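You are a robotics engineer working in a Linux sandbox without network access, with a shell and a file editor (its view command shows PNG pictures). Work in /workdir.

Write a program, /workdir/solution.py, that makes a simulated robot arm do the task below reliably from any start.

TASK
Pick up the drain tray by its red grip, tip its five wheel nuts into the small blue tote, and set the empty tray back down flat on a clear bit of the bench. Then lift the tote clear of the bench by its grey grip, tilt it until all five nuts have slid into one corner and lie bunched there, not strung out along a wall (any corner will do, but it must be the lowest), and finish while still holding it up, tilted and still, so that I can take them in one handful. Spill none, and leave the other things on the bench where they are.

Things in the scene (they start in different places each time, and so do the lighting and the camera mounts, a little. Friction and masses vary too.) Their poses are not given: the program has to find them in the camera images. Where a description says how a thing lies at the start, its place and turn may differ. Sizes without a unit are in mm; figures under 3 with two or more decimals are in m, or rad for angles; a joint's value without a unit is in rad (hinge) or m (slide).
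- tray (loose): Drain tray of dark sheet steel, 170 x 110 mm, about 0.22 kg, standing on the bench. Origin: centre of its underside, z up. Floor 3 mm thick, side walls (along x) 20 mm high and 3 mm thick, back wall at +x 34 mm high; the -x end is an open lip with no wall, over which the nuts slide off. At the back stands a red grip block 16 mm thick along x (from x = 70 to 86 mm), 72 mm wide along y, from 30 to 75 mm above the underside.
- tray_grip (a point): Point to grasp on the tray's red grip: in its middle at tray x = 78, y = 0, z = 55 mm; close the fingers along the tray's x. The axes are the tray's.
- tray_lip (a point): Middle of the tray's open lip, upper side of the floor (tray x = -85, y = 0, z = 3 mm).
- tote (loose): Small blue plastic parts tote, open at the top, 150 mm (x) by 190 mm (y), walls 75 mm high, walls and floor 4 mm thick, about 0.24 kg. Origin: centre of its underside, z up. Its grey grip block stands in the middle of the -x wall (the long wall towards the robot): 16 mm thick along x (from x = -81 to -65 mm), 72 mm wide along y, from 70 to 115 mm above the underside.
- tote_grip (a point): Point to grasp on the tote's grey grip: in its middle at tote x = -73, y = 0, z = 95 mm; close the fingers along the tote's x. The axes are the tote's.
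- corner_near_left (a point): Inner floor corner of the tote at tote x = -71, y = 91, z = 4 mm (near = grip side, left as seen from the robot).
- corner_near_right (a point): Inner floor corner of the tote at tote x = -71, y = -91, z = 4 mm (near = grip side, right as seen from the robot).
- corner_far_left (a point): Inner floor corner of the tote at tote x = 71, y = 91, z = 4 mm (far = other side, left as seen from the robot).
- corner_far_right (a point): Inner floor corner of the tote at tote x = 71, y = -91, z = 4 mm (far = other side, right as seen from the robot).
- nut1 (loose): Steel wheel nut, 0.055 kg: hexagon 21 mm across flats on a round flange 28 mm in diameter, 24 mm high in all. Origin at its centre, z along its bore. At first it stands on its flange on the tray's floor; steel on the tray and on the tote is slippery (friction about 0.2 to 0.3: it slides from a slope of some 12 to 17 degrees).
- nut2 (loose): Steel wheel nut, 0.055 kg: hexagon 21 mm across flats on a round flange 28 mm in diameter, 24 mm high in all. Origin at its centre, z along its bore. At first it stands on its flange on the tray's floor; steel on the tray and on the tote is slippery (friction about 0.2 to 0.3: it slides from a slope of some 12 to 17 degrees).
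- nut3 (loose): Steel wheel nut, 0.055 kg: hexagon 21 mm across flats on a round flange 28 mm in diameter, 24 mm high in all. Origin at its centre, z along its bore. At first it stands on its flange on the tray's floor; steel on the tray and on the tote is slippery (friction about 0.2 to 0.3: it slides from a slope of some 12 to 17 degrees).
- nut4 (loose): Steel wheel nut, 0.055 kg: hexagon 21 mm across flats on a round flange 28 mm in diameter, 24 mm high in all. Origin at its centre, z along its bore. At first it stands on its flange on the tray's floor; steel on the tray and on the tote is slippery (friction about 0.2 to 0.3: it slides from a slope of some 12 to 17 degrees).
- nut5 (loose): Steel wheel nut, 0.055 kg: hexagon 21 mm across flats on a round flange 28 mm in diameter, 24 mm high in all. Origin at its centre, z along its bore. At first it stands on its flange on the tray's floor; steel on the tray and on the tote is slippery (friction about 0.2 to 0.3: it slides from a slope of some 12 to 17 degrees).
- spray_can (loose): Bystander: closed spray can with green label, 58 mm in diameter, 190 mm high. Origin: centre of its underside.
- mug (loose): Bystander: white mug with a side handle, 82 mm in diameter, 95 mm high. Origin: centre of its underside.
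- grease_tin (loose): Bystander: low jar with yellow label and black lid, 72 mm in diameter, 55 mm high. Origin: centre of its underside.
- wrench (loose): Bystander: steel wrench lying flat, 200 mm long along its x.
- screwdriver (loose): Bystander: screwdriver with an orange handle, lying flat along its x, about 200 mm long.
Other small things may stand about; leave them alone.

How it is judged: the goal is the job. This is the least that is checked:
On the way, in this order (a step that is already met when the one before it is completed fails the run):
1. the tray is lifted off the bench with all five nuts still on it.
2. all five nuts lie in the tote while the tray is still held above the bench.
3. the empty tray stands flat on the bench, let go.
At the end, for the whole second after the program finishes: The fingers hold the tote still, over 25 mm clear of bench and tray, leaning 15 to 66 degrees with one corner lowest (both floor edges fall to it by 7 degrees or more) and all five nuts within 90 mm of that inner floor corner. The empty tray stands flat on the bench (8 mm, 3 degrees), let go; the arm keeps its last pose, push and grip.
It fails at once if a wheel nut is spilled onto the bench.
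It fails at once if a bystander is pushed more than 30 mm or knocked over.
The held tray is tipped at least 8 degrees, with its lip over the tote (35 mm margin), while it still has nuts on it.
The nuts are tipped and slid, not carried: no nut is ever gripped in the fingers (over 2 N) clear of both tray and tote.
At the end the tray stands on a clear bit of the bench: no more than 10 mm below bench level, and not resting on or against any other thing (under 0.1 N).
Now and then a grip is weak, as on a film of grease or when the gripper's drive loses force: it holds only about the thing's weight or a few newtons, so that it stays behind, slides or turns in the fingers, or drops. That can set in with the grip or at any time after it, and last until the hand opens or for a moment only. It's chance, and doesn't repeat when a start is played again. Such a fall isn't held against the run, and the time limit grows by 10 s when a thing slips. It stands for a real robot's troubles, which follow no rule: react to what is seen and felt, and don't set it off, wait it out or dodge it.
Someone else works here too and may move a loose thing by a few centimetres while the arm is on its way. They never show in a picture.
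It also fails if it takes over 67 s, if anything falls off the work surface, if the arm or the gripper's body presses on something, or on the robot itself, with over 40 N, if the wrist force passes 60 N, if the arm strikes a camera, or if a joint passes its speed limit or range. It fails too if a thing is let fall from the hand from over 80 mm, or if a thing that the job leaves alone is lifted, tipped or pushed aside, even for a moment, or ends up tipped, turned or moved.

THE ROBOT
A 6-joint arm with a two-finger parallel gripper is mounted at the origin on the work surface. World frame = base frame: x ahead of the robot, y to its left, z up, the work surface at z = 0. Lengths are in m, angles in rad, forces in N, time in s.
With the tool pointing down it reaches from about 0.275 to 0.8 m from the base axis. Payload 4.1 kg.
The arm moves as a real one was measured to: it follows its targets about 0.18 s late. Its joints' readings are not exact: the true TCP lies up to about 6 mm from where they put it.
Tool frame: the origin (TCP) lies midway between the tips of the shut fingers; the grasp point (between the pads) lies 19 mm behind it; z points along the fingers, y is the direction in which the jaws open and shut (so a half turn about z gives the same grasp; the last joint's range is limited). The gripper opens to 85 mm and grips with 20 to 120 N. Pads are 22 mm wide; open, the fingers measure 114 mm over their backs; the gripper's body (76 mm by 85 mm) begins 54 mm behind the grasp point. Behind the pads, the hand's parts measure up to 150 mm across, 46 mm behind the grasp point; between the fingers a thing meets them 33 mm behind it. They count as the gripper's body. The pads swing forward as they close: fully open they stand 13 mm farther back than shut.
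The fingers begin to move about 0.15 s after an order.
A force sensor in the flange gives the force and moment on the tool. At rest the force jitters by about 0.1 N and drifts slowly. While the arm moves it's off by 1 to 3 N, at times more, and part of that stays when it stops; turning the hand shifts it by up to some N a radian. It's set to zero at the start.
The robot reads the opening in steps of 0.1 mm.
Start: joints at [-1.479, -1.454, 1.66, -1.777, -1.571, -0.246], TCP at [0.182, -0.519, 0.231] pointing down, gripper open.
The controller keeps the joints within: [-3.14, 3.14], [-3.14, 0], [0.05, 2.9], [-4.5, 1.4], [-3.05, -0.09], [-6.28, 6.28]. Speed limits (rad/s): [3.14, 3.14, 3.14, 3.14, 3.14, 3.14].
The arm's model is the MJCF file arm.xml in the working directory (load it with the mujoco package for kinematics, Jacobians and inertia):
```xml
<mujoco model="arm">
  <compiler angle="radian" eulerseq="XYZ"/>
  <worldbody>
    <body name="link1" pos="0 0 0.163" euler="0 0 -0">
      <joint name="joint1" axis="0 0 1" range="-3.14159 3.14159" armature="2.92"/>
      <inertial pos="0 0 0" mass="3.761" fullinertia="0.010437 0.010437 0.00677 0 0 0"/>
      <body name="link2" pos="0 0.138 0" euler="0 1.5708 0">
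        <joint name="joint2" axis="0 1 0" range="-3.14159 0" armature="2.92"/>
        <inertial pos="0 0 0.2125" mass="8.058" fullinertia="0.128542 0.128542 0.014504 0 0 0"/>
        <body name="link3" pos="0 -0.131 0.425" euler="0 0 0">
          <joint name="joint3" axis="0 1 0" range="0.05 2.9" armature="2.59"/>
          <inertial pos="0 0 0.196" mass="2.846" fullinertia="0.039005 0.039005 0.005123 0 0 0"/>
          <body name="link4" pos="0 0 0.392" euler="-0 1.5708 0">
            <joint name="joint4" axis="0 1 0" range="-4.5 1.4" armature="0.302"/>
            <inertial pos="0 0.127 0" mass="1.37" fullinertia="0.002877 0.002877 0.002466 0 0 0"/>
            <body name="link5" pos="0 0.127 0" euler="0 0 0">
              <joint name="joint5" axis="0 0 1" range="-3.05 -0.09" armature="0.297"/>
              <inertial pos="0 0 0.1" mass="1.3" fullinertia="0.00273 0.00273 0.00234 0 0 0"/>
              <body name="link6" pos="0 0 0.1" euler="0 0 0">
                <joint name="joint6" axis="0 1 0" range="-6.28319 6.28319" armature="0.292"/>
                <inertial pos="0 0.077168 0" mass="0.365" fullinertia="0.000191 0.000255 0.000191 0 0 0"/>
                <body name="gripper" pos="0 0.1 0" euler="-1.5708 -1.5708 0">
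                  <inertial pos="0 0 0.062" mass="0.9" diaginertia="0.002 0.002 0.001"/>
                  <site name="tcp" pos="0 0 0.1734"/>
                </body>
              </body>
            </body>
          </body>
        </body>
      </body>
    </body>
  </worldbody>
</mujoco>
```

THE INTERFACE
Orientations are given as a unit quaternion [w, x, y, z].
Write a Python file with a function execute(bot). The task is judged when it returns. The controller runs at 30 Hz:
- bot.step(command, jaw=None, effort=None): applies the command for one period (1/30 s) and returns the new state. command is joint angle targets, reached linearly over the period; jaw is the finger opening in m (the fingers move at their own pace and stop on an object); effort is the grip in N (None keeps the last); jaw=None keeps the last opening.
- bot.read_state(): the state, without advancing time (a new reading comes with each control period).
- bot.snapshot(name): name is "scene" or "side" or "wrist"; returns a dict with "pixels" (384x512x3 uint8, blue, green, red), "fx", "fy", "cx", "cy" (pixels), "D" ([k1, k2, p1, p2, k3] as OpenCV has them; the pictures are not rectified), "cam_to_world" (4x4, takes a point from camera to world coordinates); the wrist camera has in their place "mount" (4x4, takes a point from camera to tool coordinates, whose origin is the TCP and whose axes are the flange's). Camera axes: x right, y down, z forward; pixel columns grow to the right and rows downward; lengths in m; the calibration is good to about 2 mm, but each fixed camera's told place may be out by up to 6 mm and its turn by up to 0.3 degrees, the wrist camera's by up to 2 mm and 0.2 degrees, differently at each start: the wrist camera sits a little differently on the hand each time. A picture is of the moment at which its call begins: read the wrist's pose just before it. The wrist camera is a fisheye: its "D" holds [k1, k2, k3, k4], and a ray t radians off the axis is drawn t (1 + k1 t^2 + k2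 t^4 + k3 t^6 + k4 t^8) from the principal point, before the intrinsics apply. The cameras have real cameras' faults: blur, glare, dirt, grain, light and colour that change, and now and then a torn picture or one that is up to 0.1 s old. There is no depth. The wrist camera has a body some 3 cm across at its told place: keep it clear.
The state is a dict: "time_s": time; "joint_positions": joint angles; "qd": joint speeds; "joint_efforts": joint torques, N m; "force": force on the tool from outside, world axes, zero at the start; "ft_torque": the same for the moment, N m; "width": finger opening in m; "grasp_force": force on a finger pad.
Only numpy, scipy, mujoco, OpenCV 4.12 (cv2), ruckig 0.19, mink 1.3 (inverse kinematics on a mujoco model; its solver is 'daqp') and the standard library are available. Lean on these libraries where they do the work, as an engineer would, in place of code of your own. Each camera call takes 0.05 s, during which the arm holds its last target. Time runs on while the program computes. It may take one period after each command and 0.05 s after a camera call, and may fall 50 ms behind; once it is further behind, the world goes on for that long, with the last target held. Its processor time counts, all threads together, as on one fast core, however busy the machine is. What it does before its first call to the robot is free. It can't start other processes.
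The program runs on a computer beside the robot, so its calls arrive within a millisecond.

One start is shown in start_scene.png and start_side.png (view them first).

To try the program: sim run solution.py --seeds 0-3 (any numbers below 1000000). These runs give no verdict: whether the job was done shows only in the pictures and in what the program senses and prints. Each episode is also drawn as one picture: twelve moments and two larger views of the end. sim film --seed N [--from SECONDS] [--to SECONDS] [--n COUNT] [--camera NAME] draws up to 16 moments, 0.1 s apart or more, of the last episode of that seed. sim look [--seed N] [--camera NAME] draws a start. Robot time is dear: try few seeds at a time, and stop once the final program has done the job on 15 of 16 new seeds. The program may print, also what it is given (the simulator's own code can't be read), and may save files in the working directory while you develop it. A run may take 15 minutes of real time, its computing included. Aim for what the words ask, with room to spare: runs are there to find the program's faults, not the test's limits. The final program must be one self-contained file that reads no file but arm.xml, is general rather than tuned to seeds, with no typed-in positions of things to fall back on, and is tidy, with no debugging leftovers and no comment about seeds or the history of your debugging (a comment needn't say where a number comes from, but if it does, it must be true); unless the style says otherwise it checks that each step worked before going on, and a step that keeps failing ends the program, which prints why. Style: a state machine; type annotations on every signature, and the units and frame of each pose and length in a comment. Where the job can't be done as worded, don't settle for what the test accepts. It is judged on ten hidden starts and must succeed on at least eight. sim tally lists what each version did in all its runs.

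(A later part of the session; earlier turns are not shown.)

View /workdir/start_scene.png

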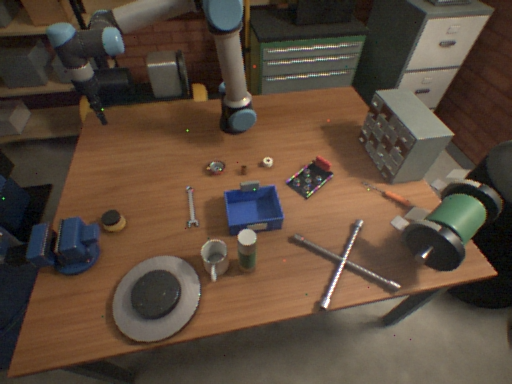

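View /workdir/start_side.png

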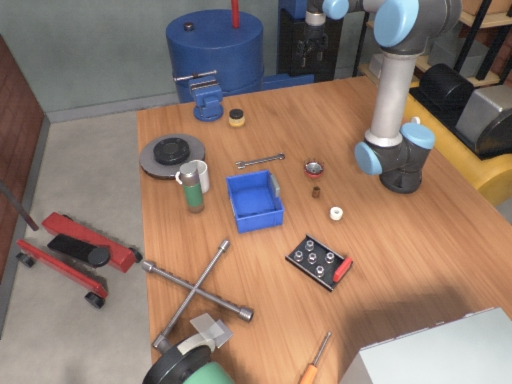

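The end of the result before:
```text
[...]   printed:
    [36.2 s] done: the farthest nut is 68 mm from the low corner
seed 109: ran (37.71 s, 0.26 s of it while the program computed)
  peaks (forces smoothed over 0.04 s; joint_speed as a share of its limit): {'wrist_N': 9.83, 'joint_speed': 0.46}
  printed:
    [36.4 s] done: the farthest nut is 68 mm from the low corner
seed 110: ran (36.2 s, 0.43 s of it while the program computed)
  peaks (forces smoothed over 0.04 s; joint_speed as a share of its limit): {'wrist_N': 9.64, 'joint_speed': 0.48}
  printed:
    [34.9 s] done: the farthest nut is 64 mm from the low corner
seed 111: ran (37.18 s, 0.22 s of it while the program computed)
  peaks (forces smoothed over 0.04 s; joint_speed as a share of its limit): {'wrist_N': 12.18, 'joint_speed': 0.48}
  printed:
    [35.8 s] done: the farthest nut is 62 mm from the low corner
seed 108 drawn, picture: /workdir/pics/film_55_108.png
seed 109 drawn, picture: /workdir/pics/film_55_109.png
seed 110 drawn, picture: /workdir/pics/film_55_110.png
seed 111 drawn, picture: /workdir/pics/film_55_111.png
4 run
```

```bash
cd /workdir && cat > dev/ends.py <<'EOF'
import sys,glob,cv2,numpy as np,os
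rows=[]
for sd in sys.argv[2:]:
    f=max(glob.glob(f'pics/film_*_{sd}.png'),key=os.path.getmtime); im=cv2.imread(f)
    a=cv2.resize(im[0:225,0:300],(600,450),interpolation=cv2.INTER_CUBIC); b=cv2.resize(im[450:675,900:1200],(600,450),interpolation=cv2.INTER_CUBIC)
    w=cv2.resize(im[810:960,150:300] if True else 0,(450,450),interpolation=cv2.INTER_CUBIC)
    if (w[...,0].astype(int)-w[...,2]).mean()<20: w=cv2.resize(im[810:960,300:450],(450,450),interpolation=cv2.INTER_CUBIC)
    r=np.hstack([a,b,w,im[675:1125,600:1200]]); cv2.putText(r,sd,(1210,440),0,1,(0,255,255),2); rows.append(r)
cv2.imwrite(sys.argv[1],np.vstack(rows))
EOF
python dev/ends.py e1.png 104 105 106 107; python dev/ends.py e2.png 108 109 110 111
```

View /workdir/e1.png

View /workdir/e2.png

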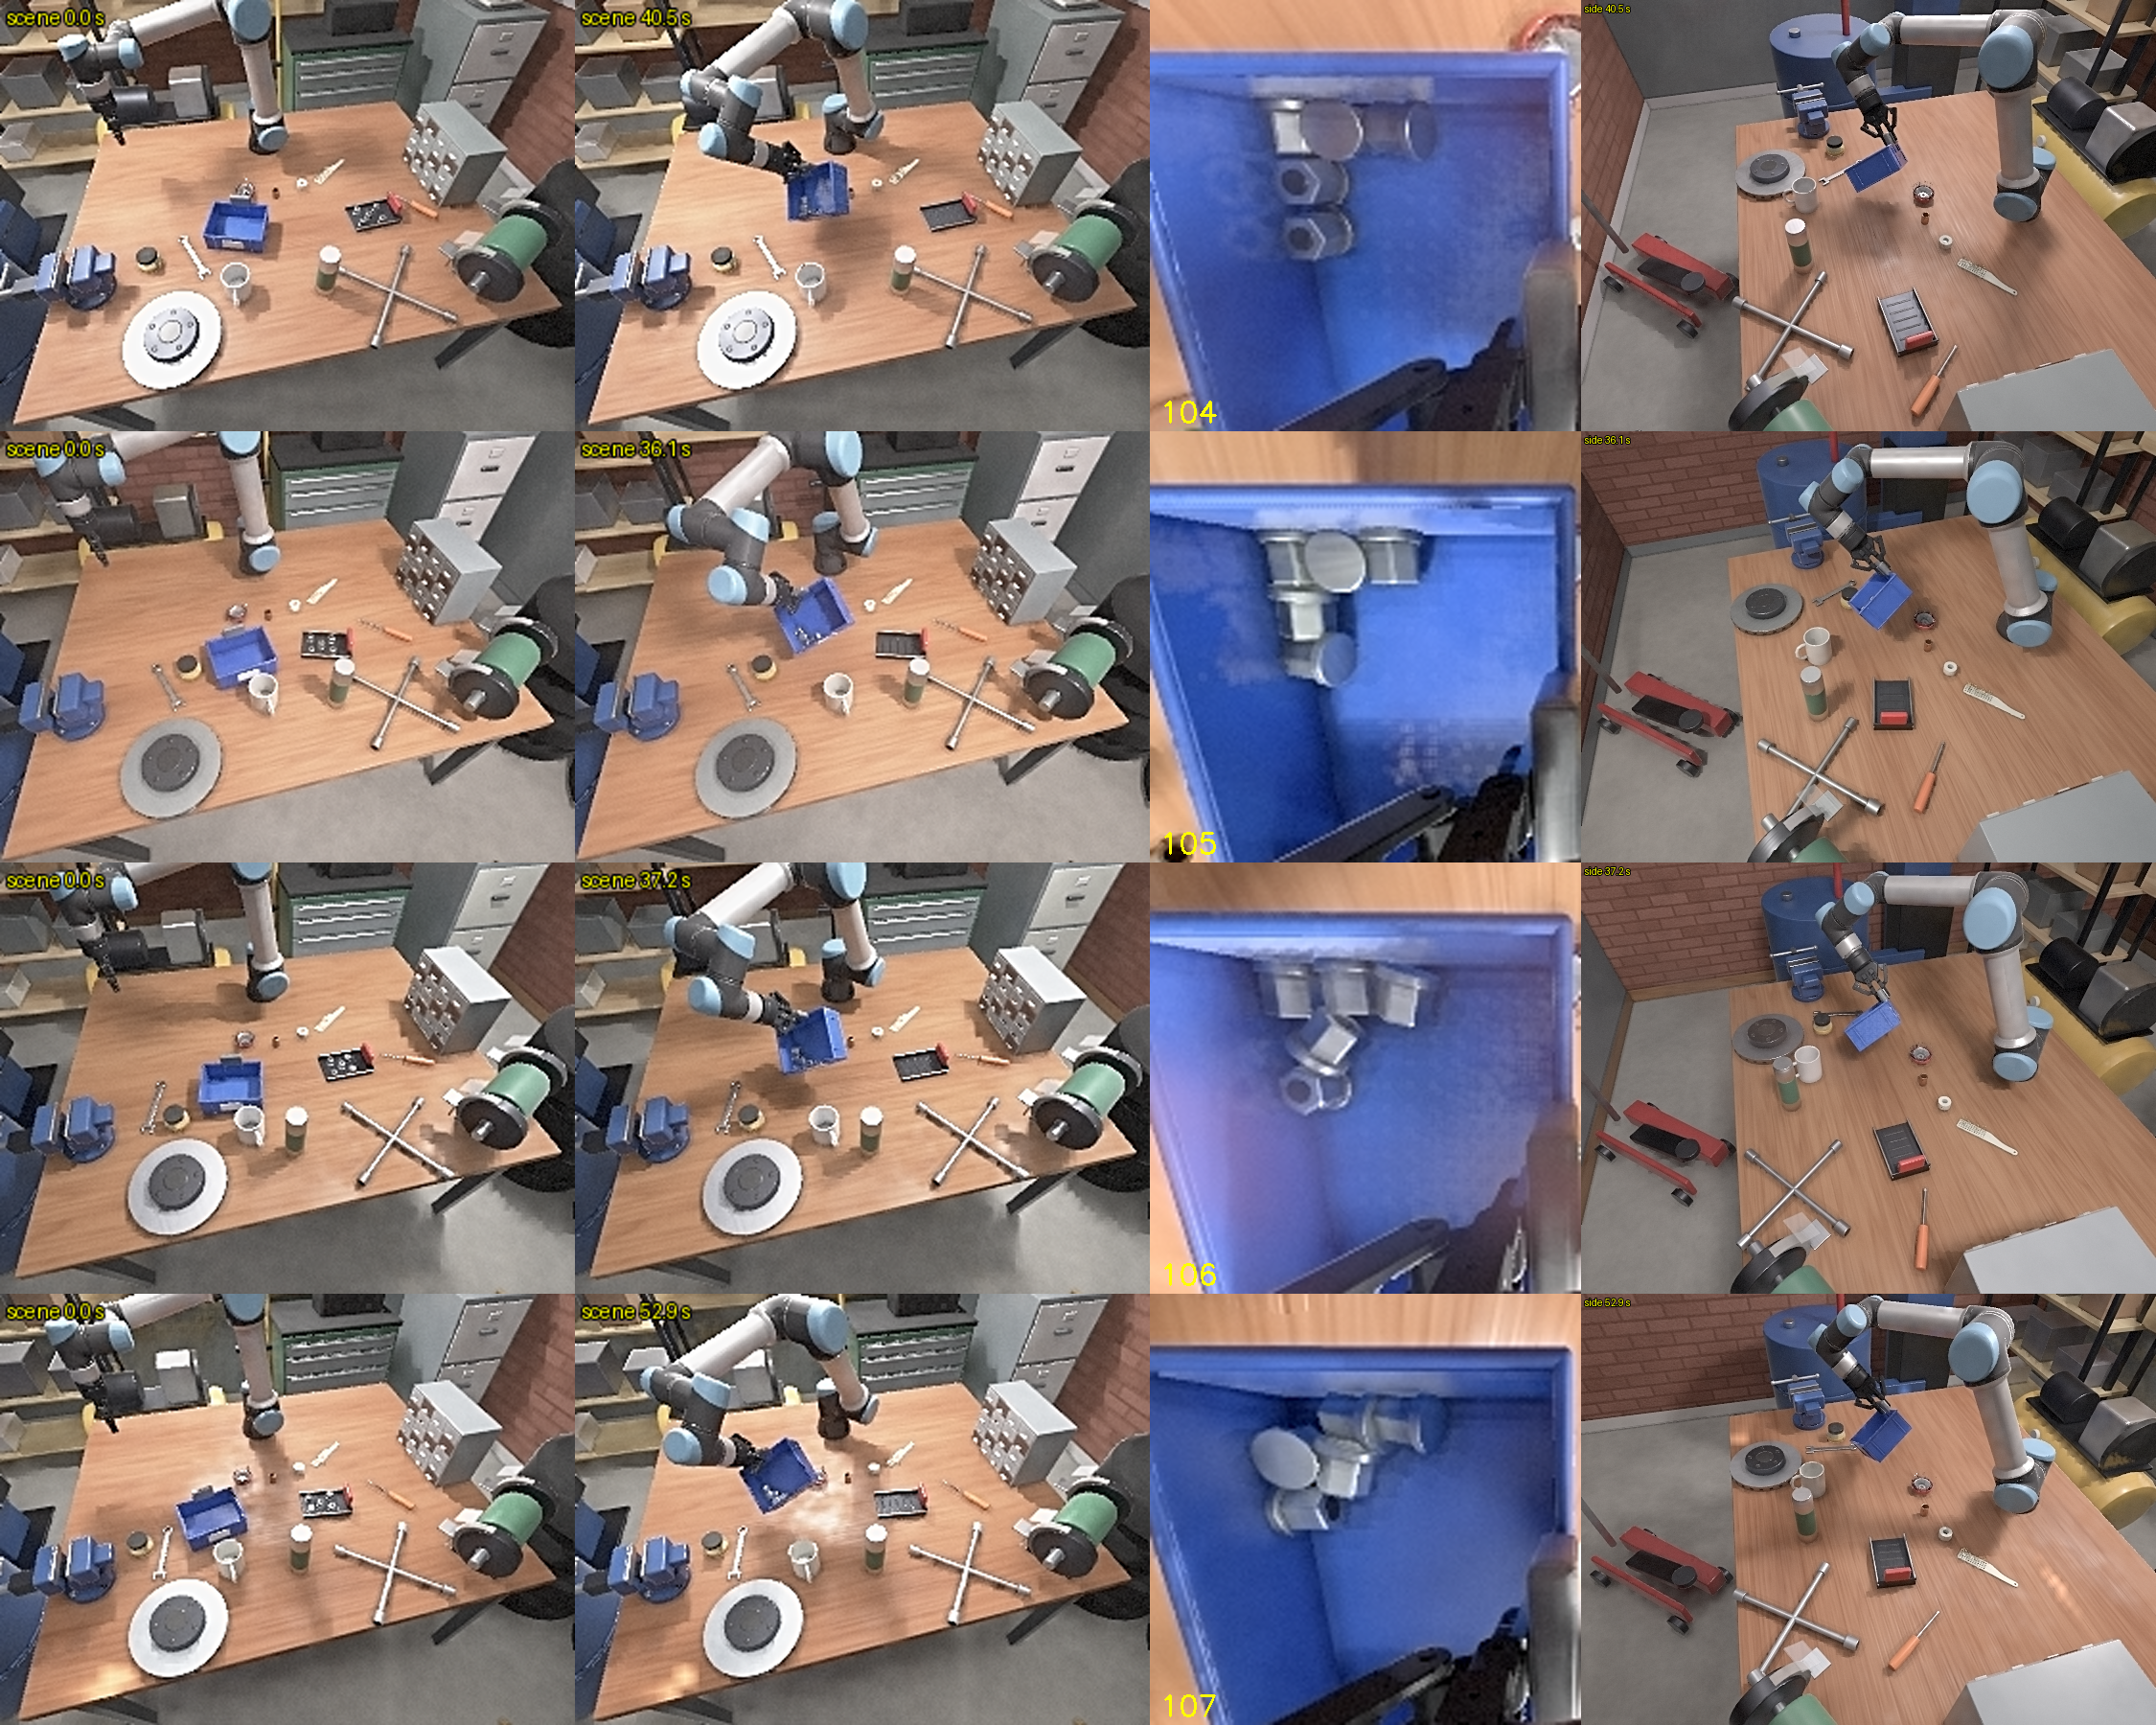

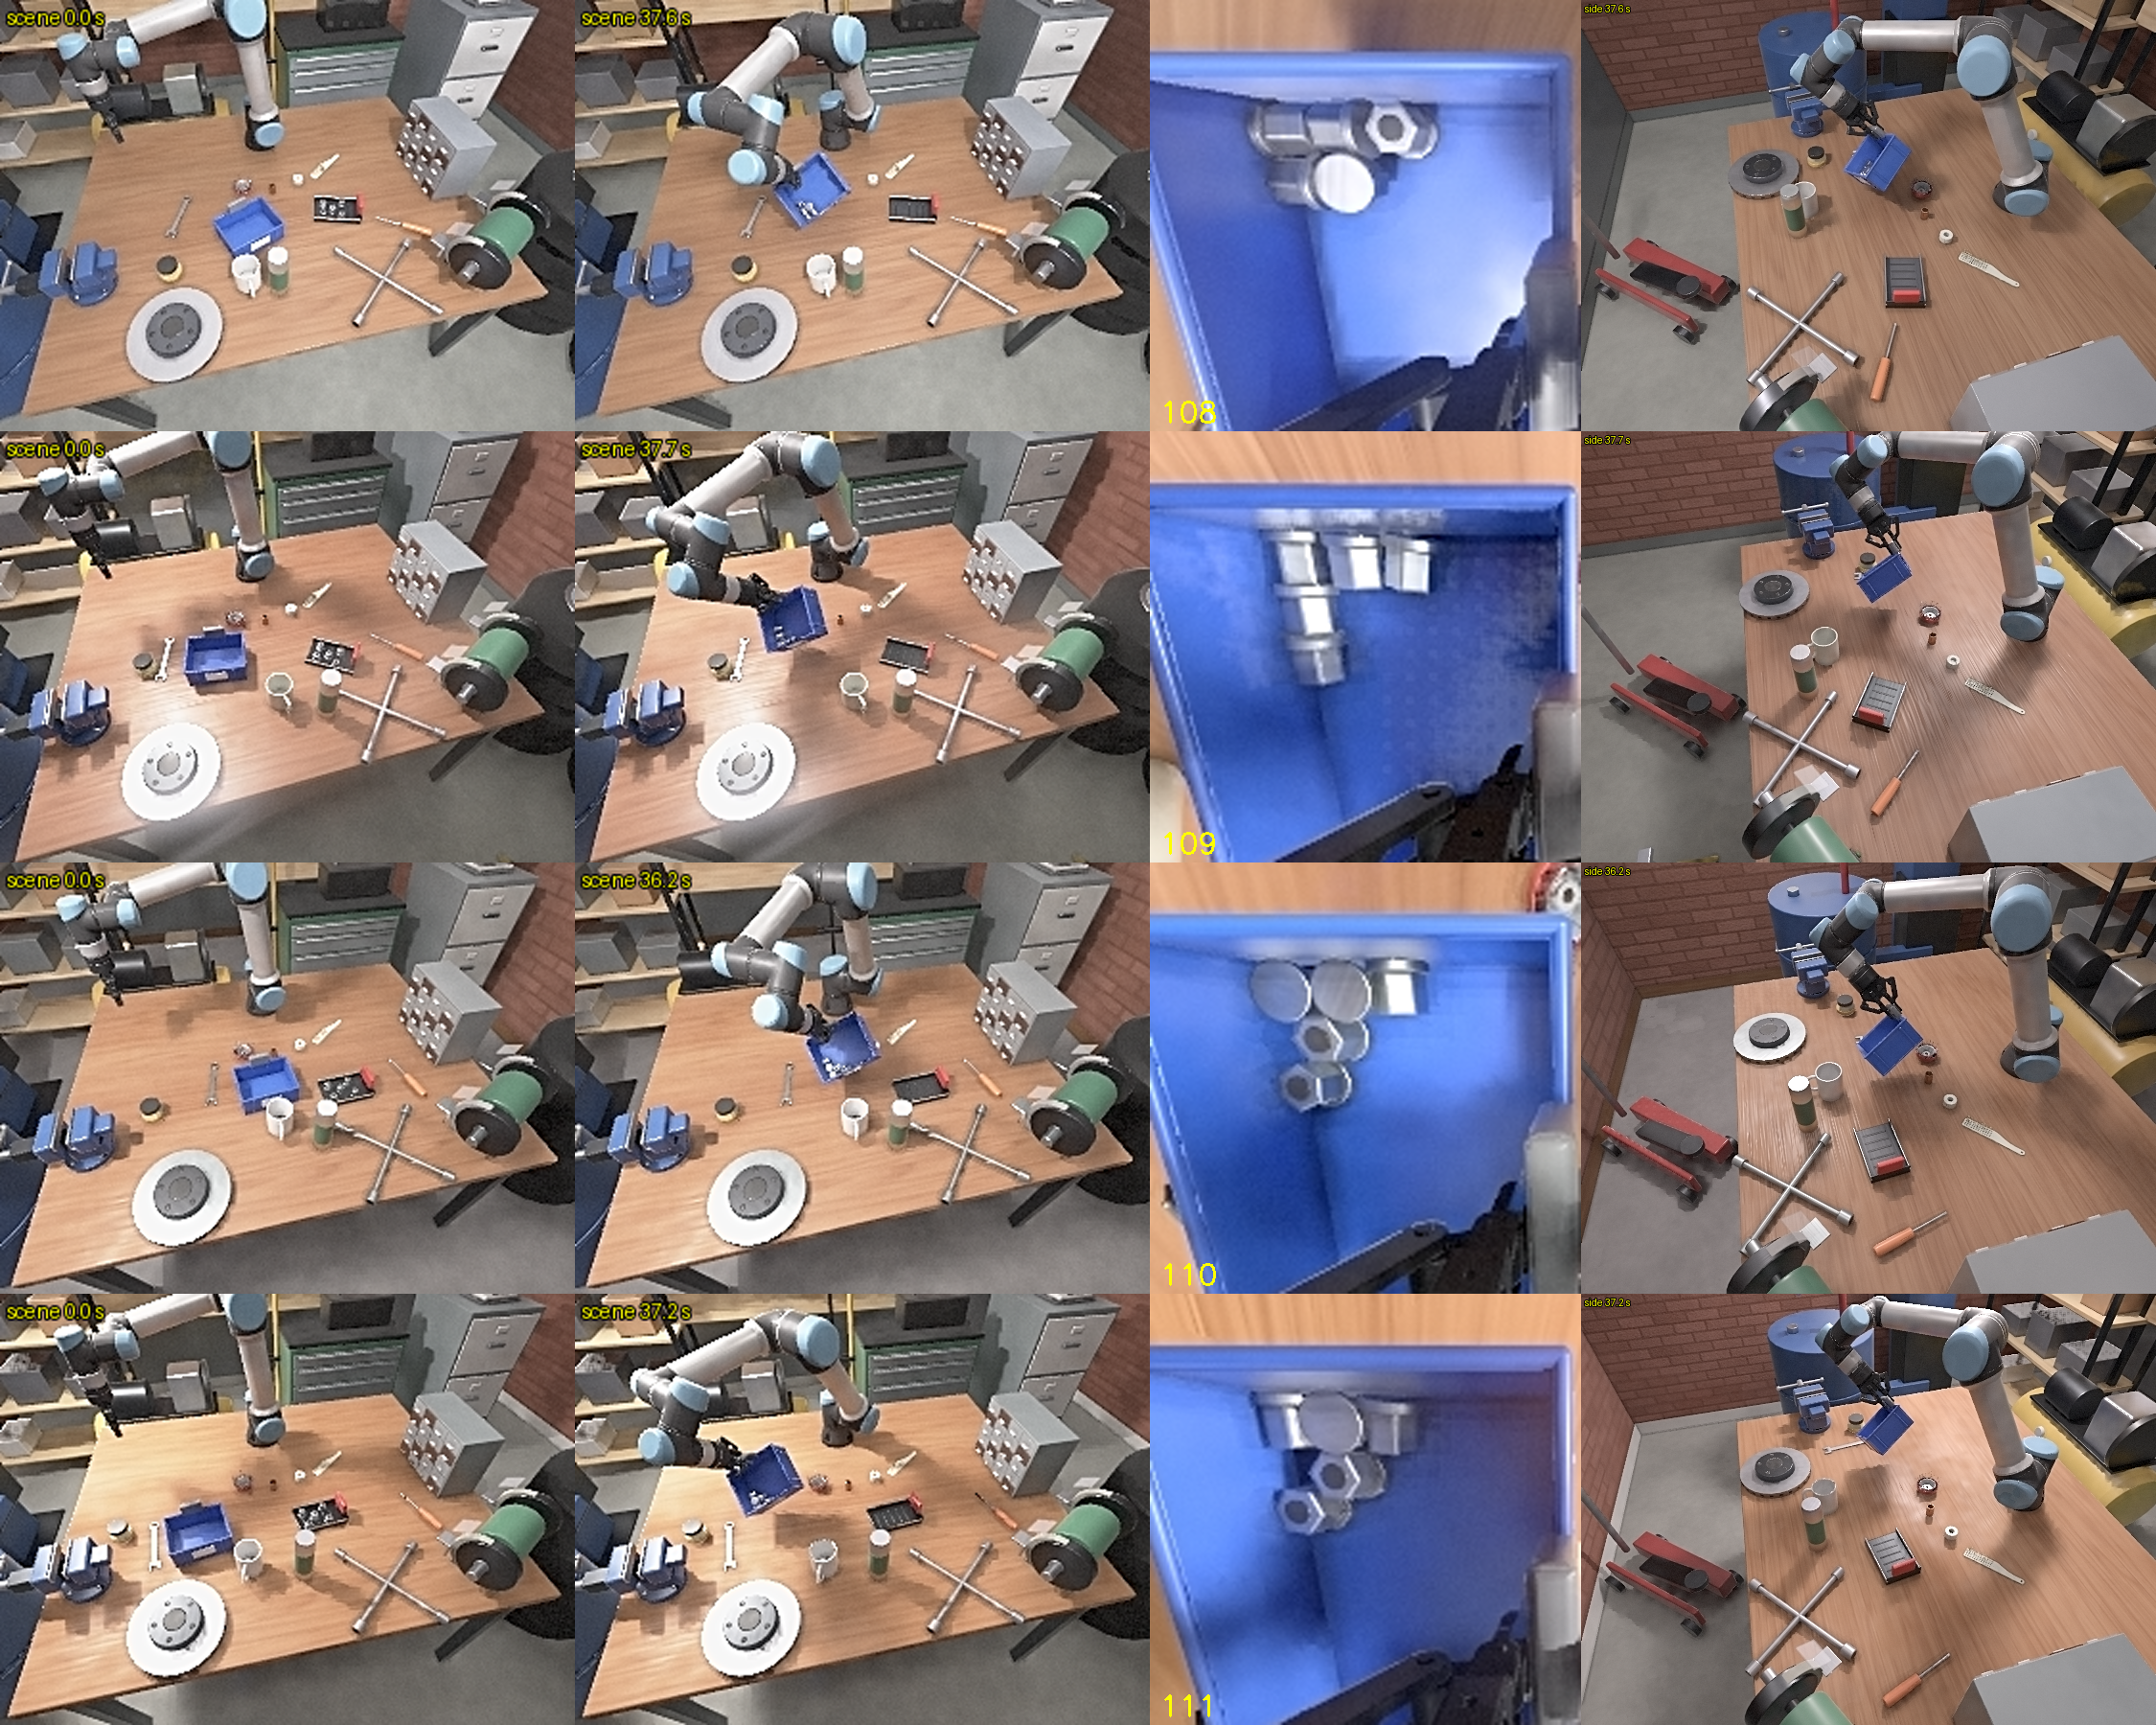

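```bash
cd /workdir && sim run solution.py --seeds 112-115 | tee fin4.txt; python dev/ends.py e1.png 112 113 114 115; python dev/ends.py e2.png 100 101 102 103; md5sum solution.py; sim tally
```

View /workdir/e1.png

View /workdir/e2.png

```text
seed 112: ran (36.13 s, 0.27 s of it while the program computed)
  peaks (forces smoothed over 0.04 s; joint_speed as a share of its limit): {'wrist_N': 10.54, 'joint_speed': 0.49}
  printed:
    [34.8 s] done: the farthest nut is 69 mm from the low corner
seed 113: ran (41.36 s, 0.23 s of it while the program computed)
  peaks (forces smoothed over 0.04 s; joint_speed as a share of its limit): {'wrist_N': 11.17, 'joint_speed': 0.76}
  printed:
    [40.0 s] done: the farthest nut is 67 mm from the low corner
seed 114: ran (39.45 s, 0.28 s of it while the program computed)
  peaks (forces smoothed over 0.04 s; joint_speed as a share of its limit): {'wrist_N': 10.34, 'joint_speed': 0.55}
  printed:
    [34.0 s] the nuts are strung out to 80 mm from the corner
    [38.1 s] done: the farthest nut is 70 mm from the low corner
seed 115: ran (36.38 s, 0.28 s of it while the program computed)
  peaks (forces smoothed over 0.04 s; joint_speed as a share of its limit): {'wrist_N': 12.0, 'joint_speed': 0.76}
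  printed:
    [35.0 s] done: the farthest nut is 64 mm from the low corner
seed 112 drawn, picture: /workdir/pics/film_59_112.png
seed 113 drawn, picture: /workdir/pics/film_59_113.png
seed 114 drawn, picture: /workdir/pics/film_59_114.png
seed 115 drawn, picture: /workdir/pics/film_59_115.png
4 run
6c6a09bfd8bf977ea4bb0baa2cb604fa  solution.py
versions 1-4: 15 runs
version 5, dev/run.py: 8 runs, on seeds 14,20-26; peak wrist force 25 N, highest fall 59 mm, largest shift of a thing to be left alone 0 mm
version 6, dev/run.py: 4 runs, on seeds 14,20,23,27; peak wrist force 22 N, highest fall 57 mm, largest shift of a thing to be left alone 0 mm
version 7, dev/run_i1.py: 1 runs, on seeds 21; peak wrist force 5 N, highest fall 50 mm, largest shift of a thing to be left alone 0 mm
version 8, dev/run_i2.py: 1 runs, on seeds 25; peak wrist force 22 N, highest fall 58 mm, largest shift of a thing to be left alone 1 mm
version 9, dev/run_i4.py: 1 runs, on seeds 24; peak wrist force 5 N, highest fall 60 mm, largest shift of a thing to be left alone 0 mm
version 10, dev/run_i5.py: 1 runs, on seeds 7; peak wrist force 19 N, highest fall 65 mm, largest shift of a thing to be left alone 0 mm
version 11, dev/run_i3.py: 1 runs, on seeds 22; peak wrist force 17 N, highest fall 108 mm, largest shift of a thing to be left alone 0 mm
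version 12, dev/run.py: 4 runs, on seeds 30-33; peak wrist force 24 N, highest fall 64 mm, largest shift of a thing to be left alone 0 mm
version 13, dev/run.py: 4 runs, on seeds 27,31,40-41; peak wrist force 24 N, highest fall 61 mm, largest shift of a thing to be left alone 0 mm
version 14, dev/run.py: 1 runs, on seeds 31; peak wrist force 24 N, highest fall 61 mm, largest shift of a thing to be left alone 0 mm
version 15, dev/run_rg.py: 2 runs, on seeds 42-43; peak wrist force 29 N, highest fall 57 mm, largest shift of a thing to be left alone 0 mm
version 16, solution.py as it stands: 16 runs, on seeds 100-115; peak wrist force 20 N, highest fall 65 mm, largest shift of a thing to be left alone 0 mm
```

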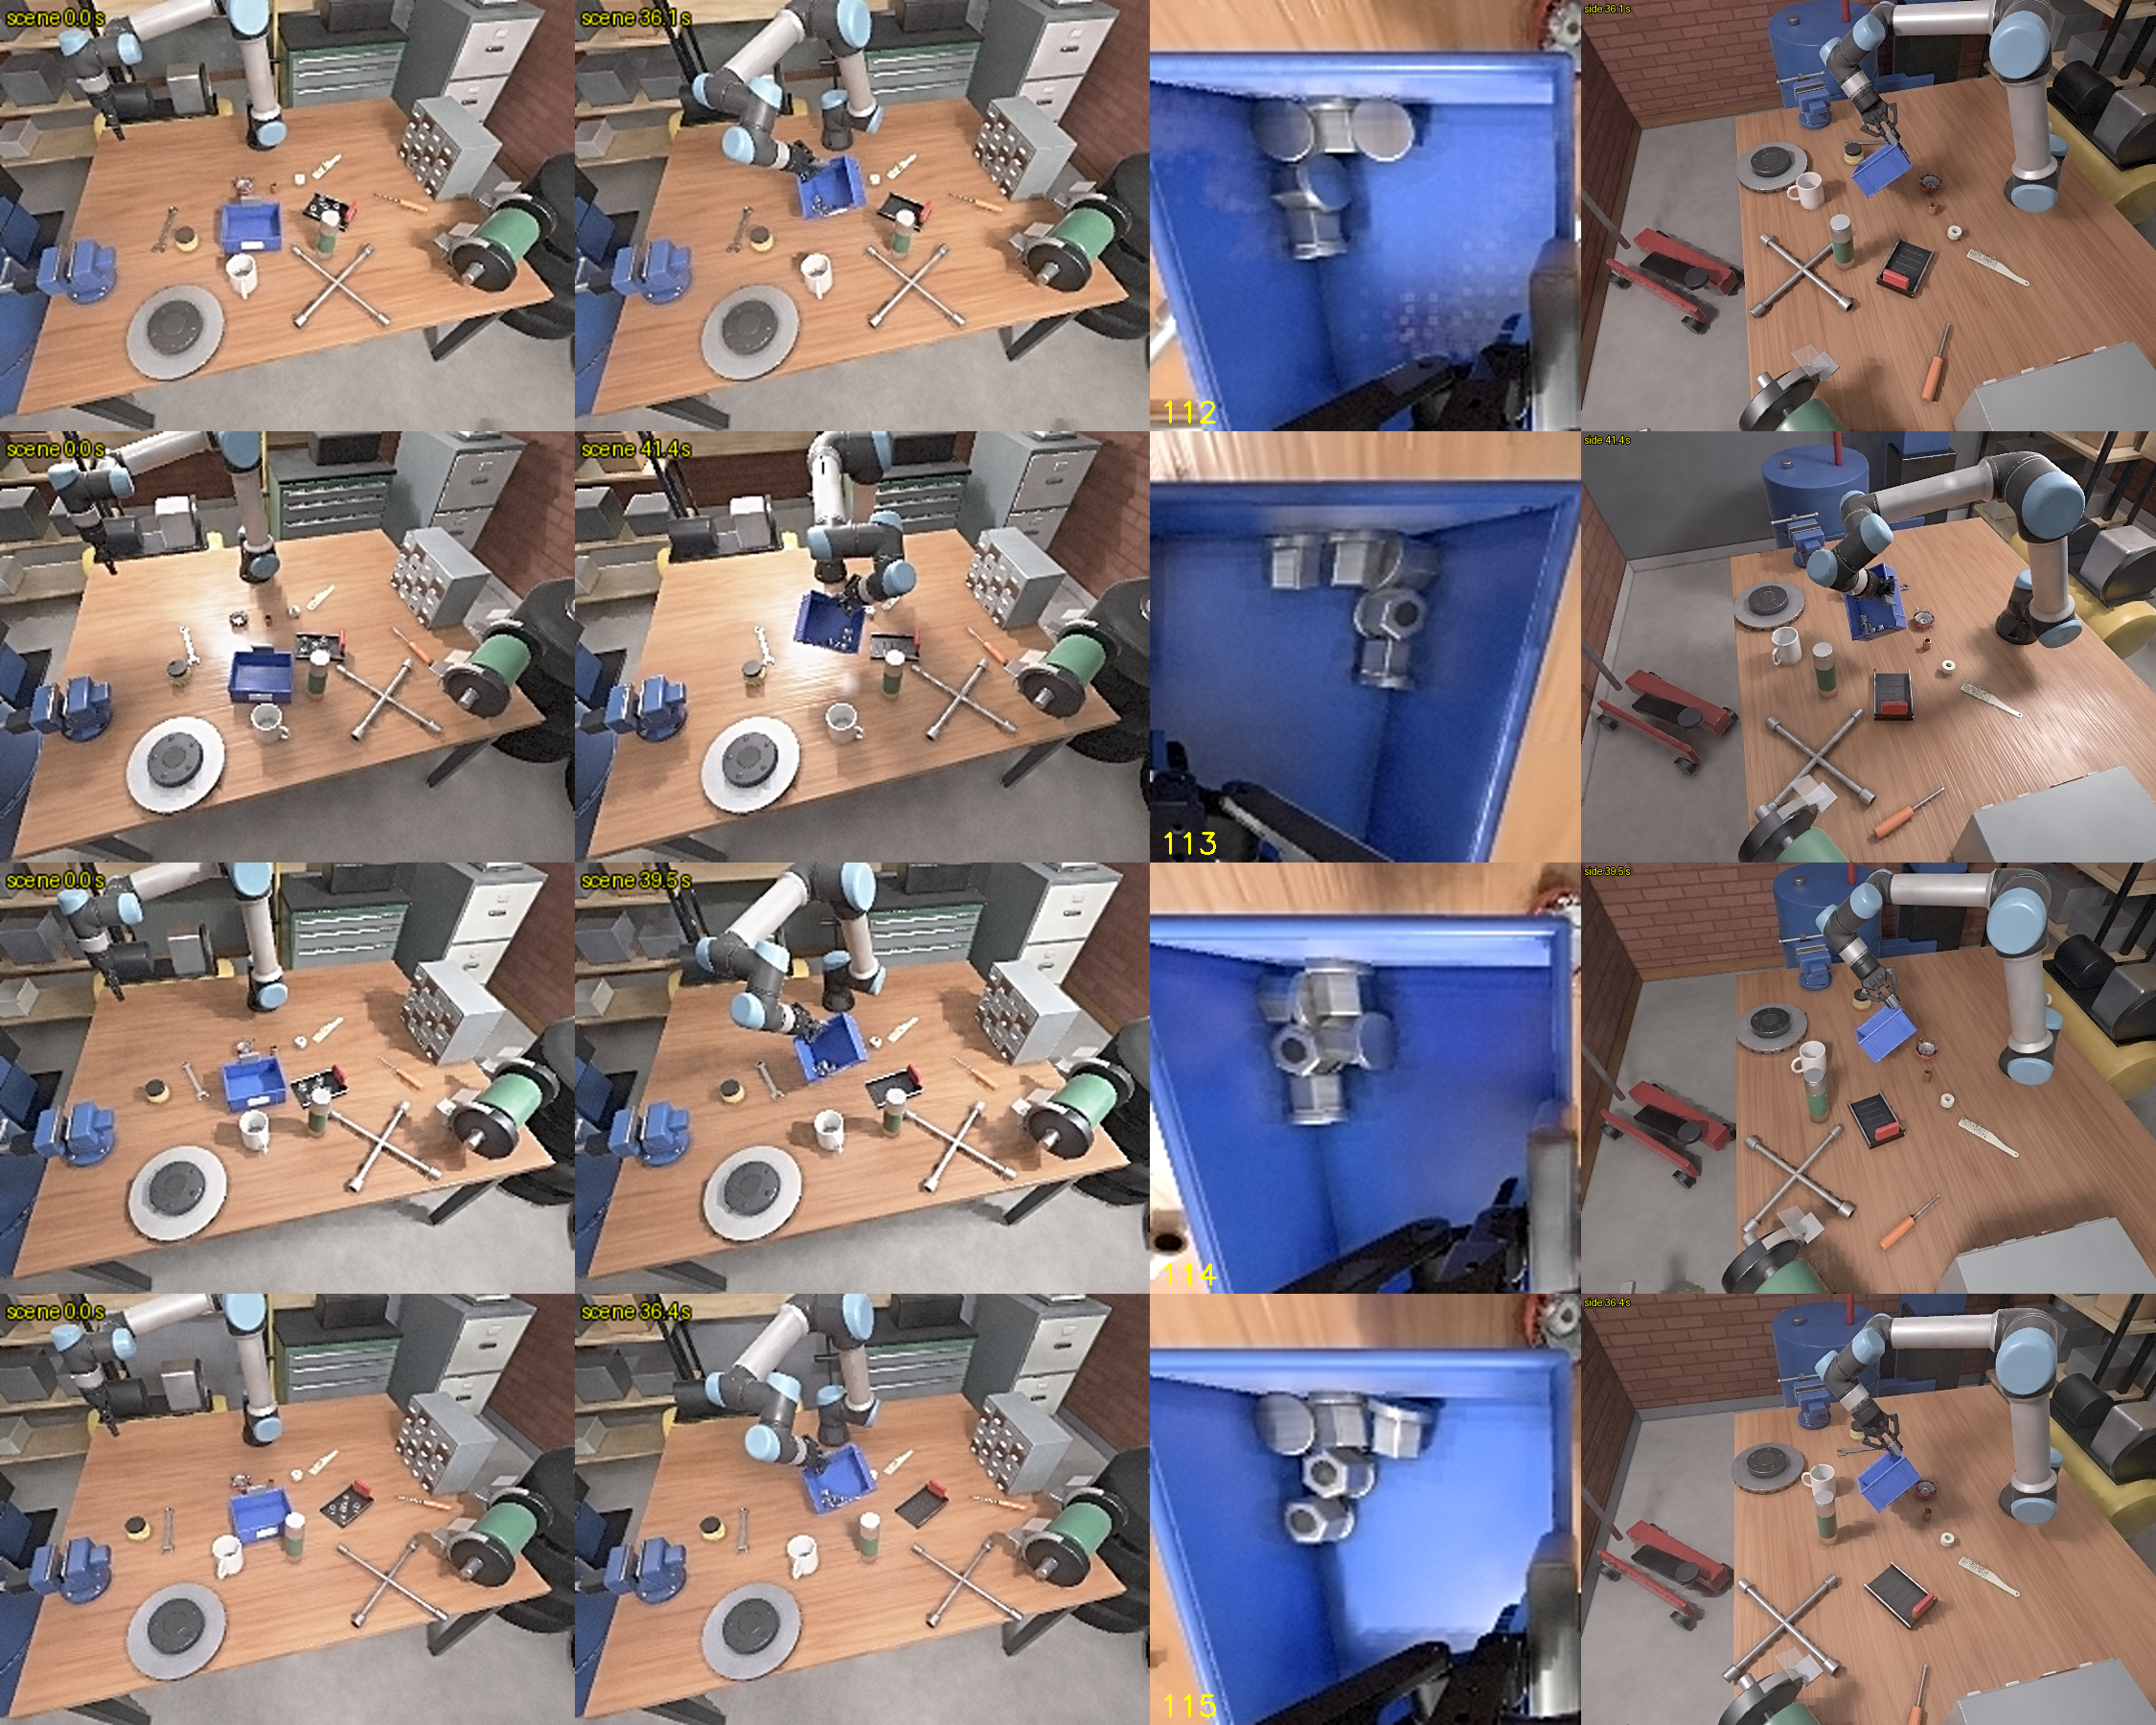

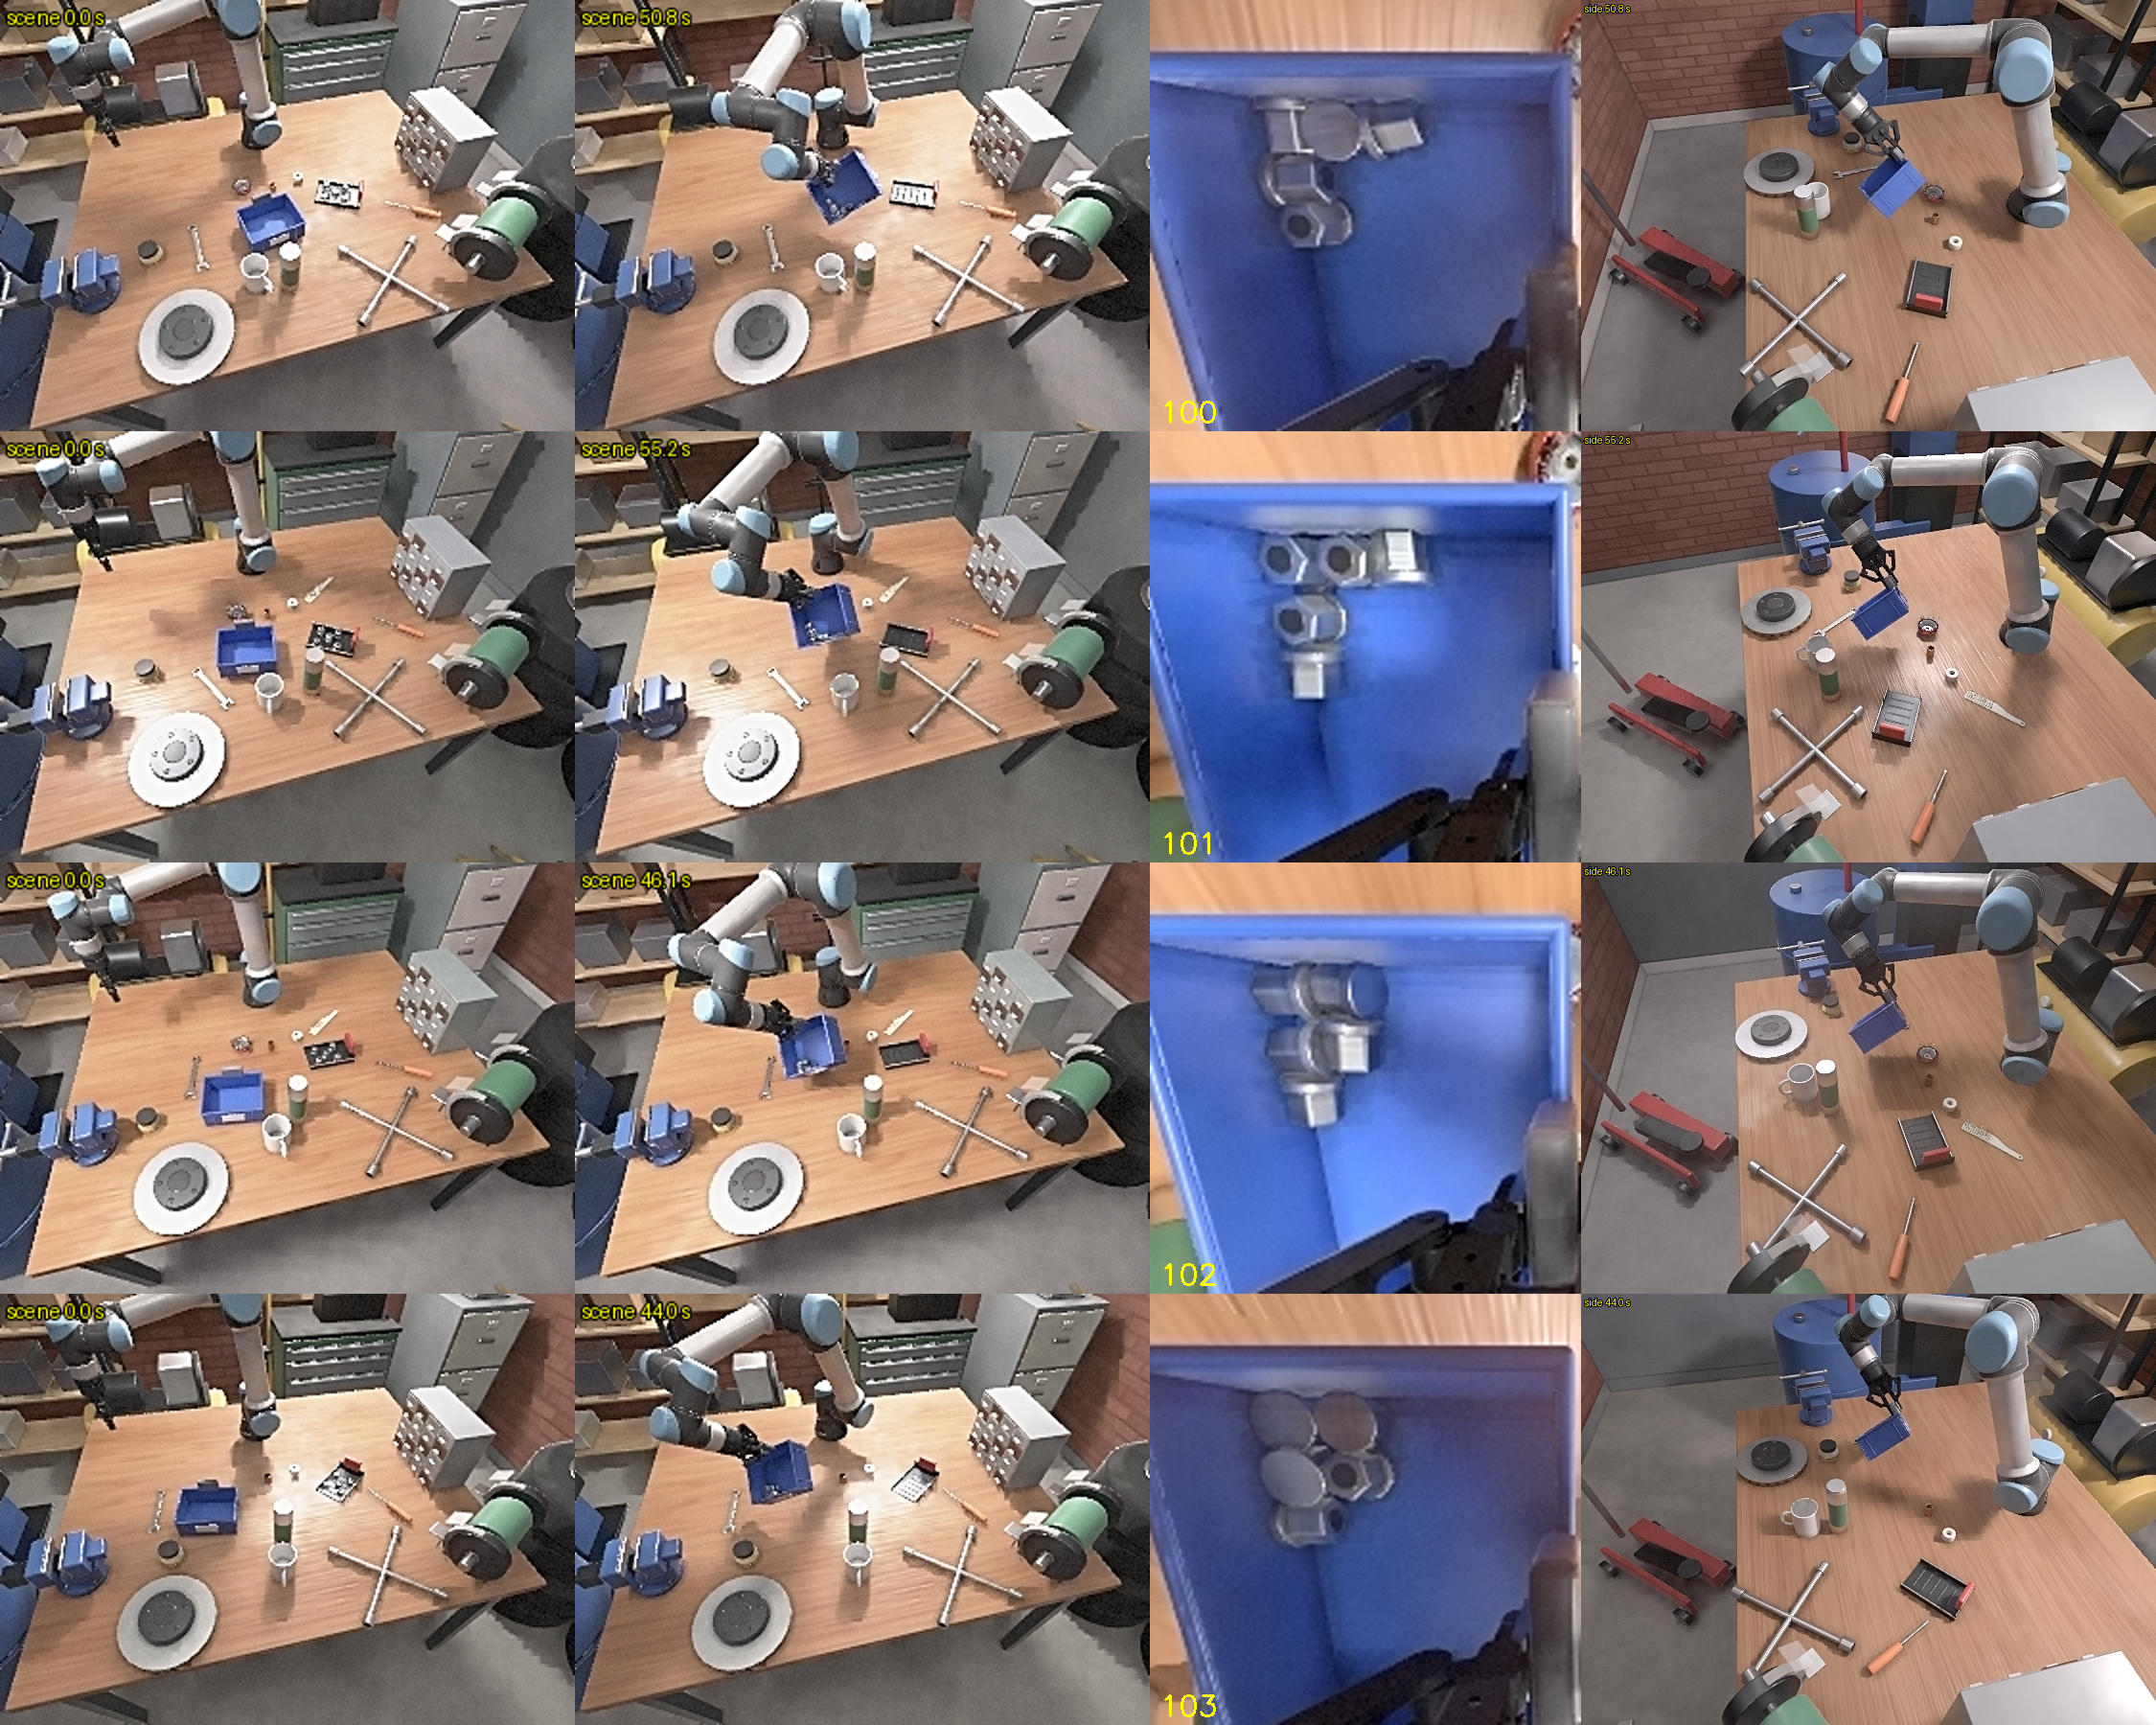

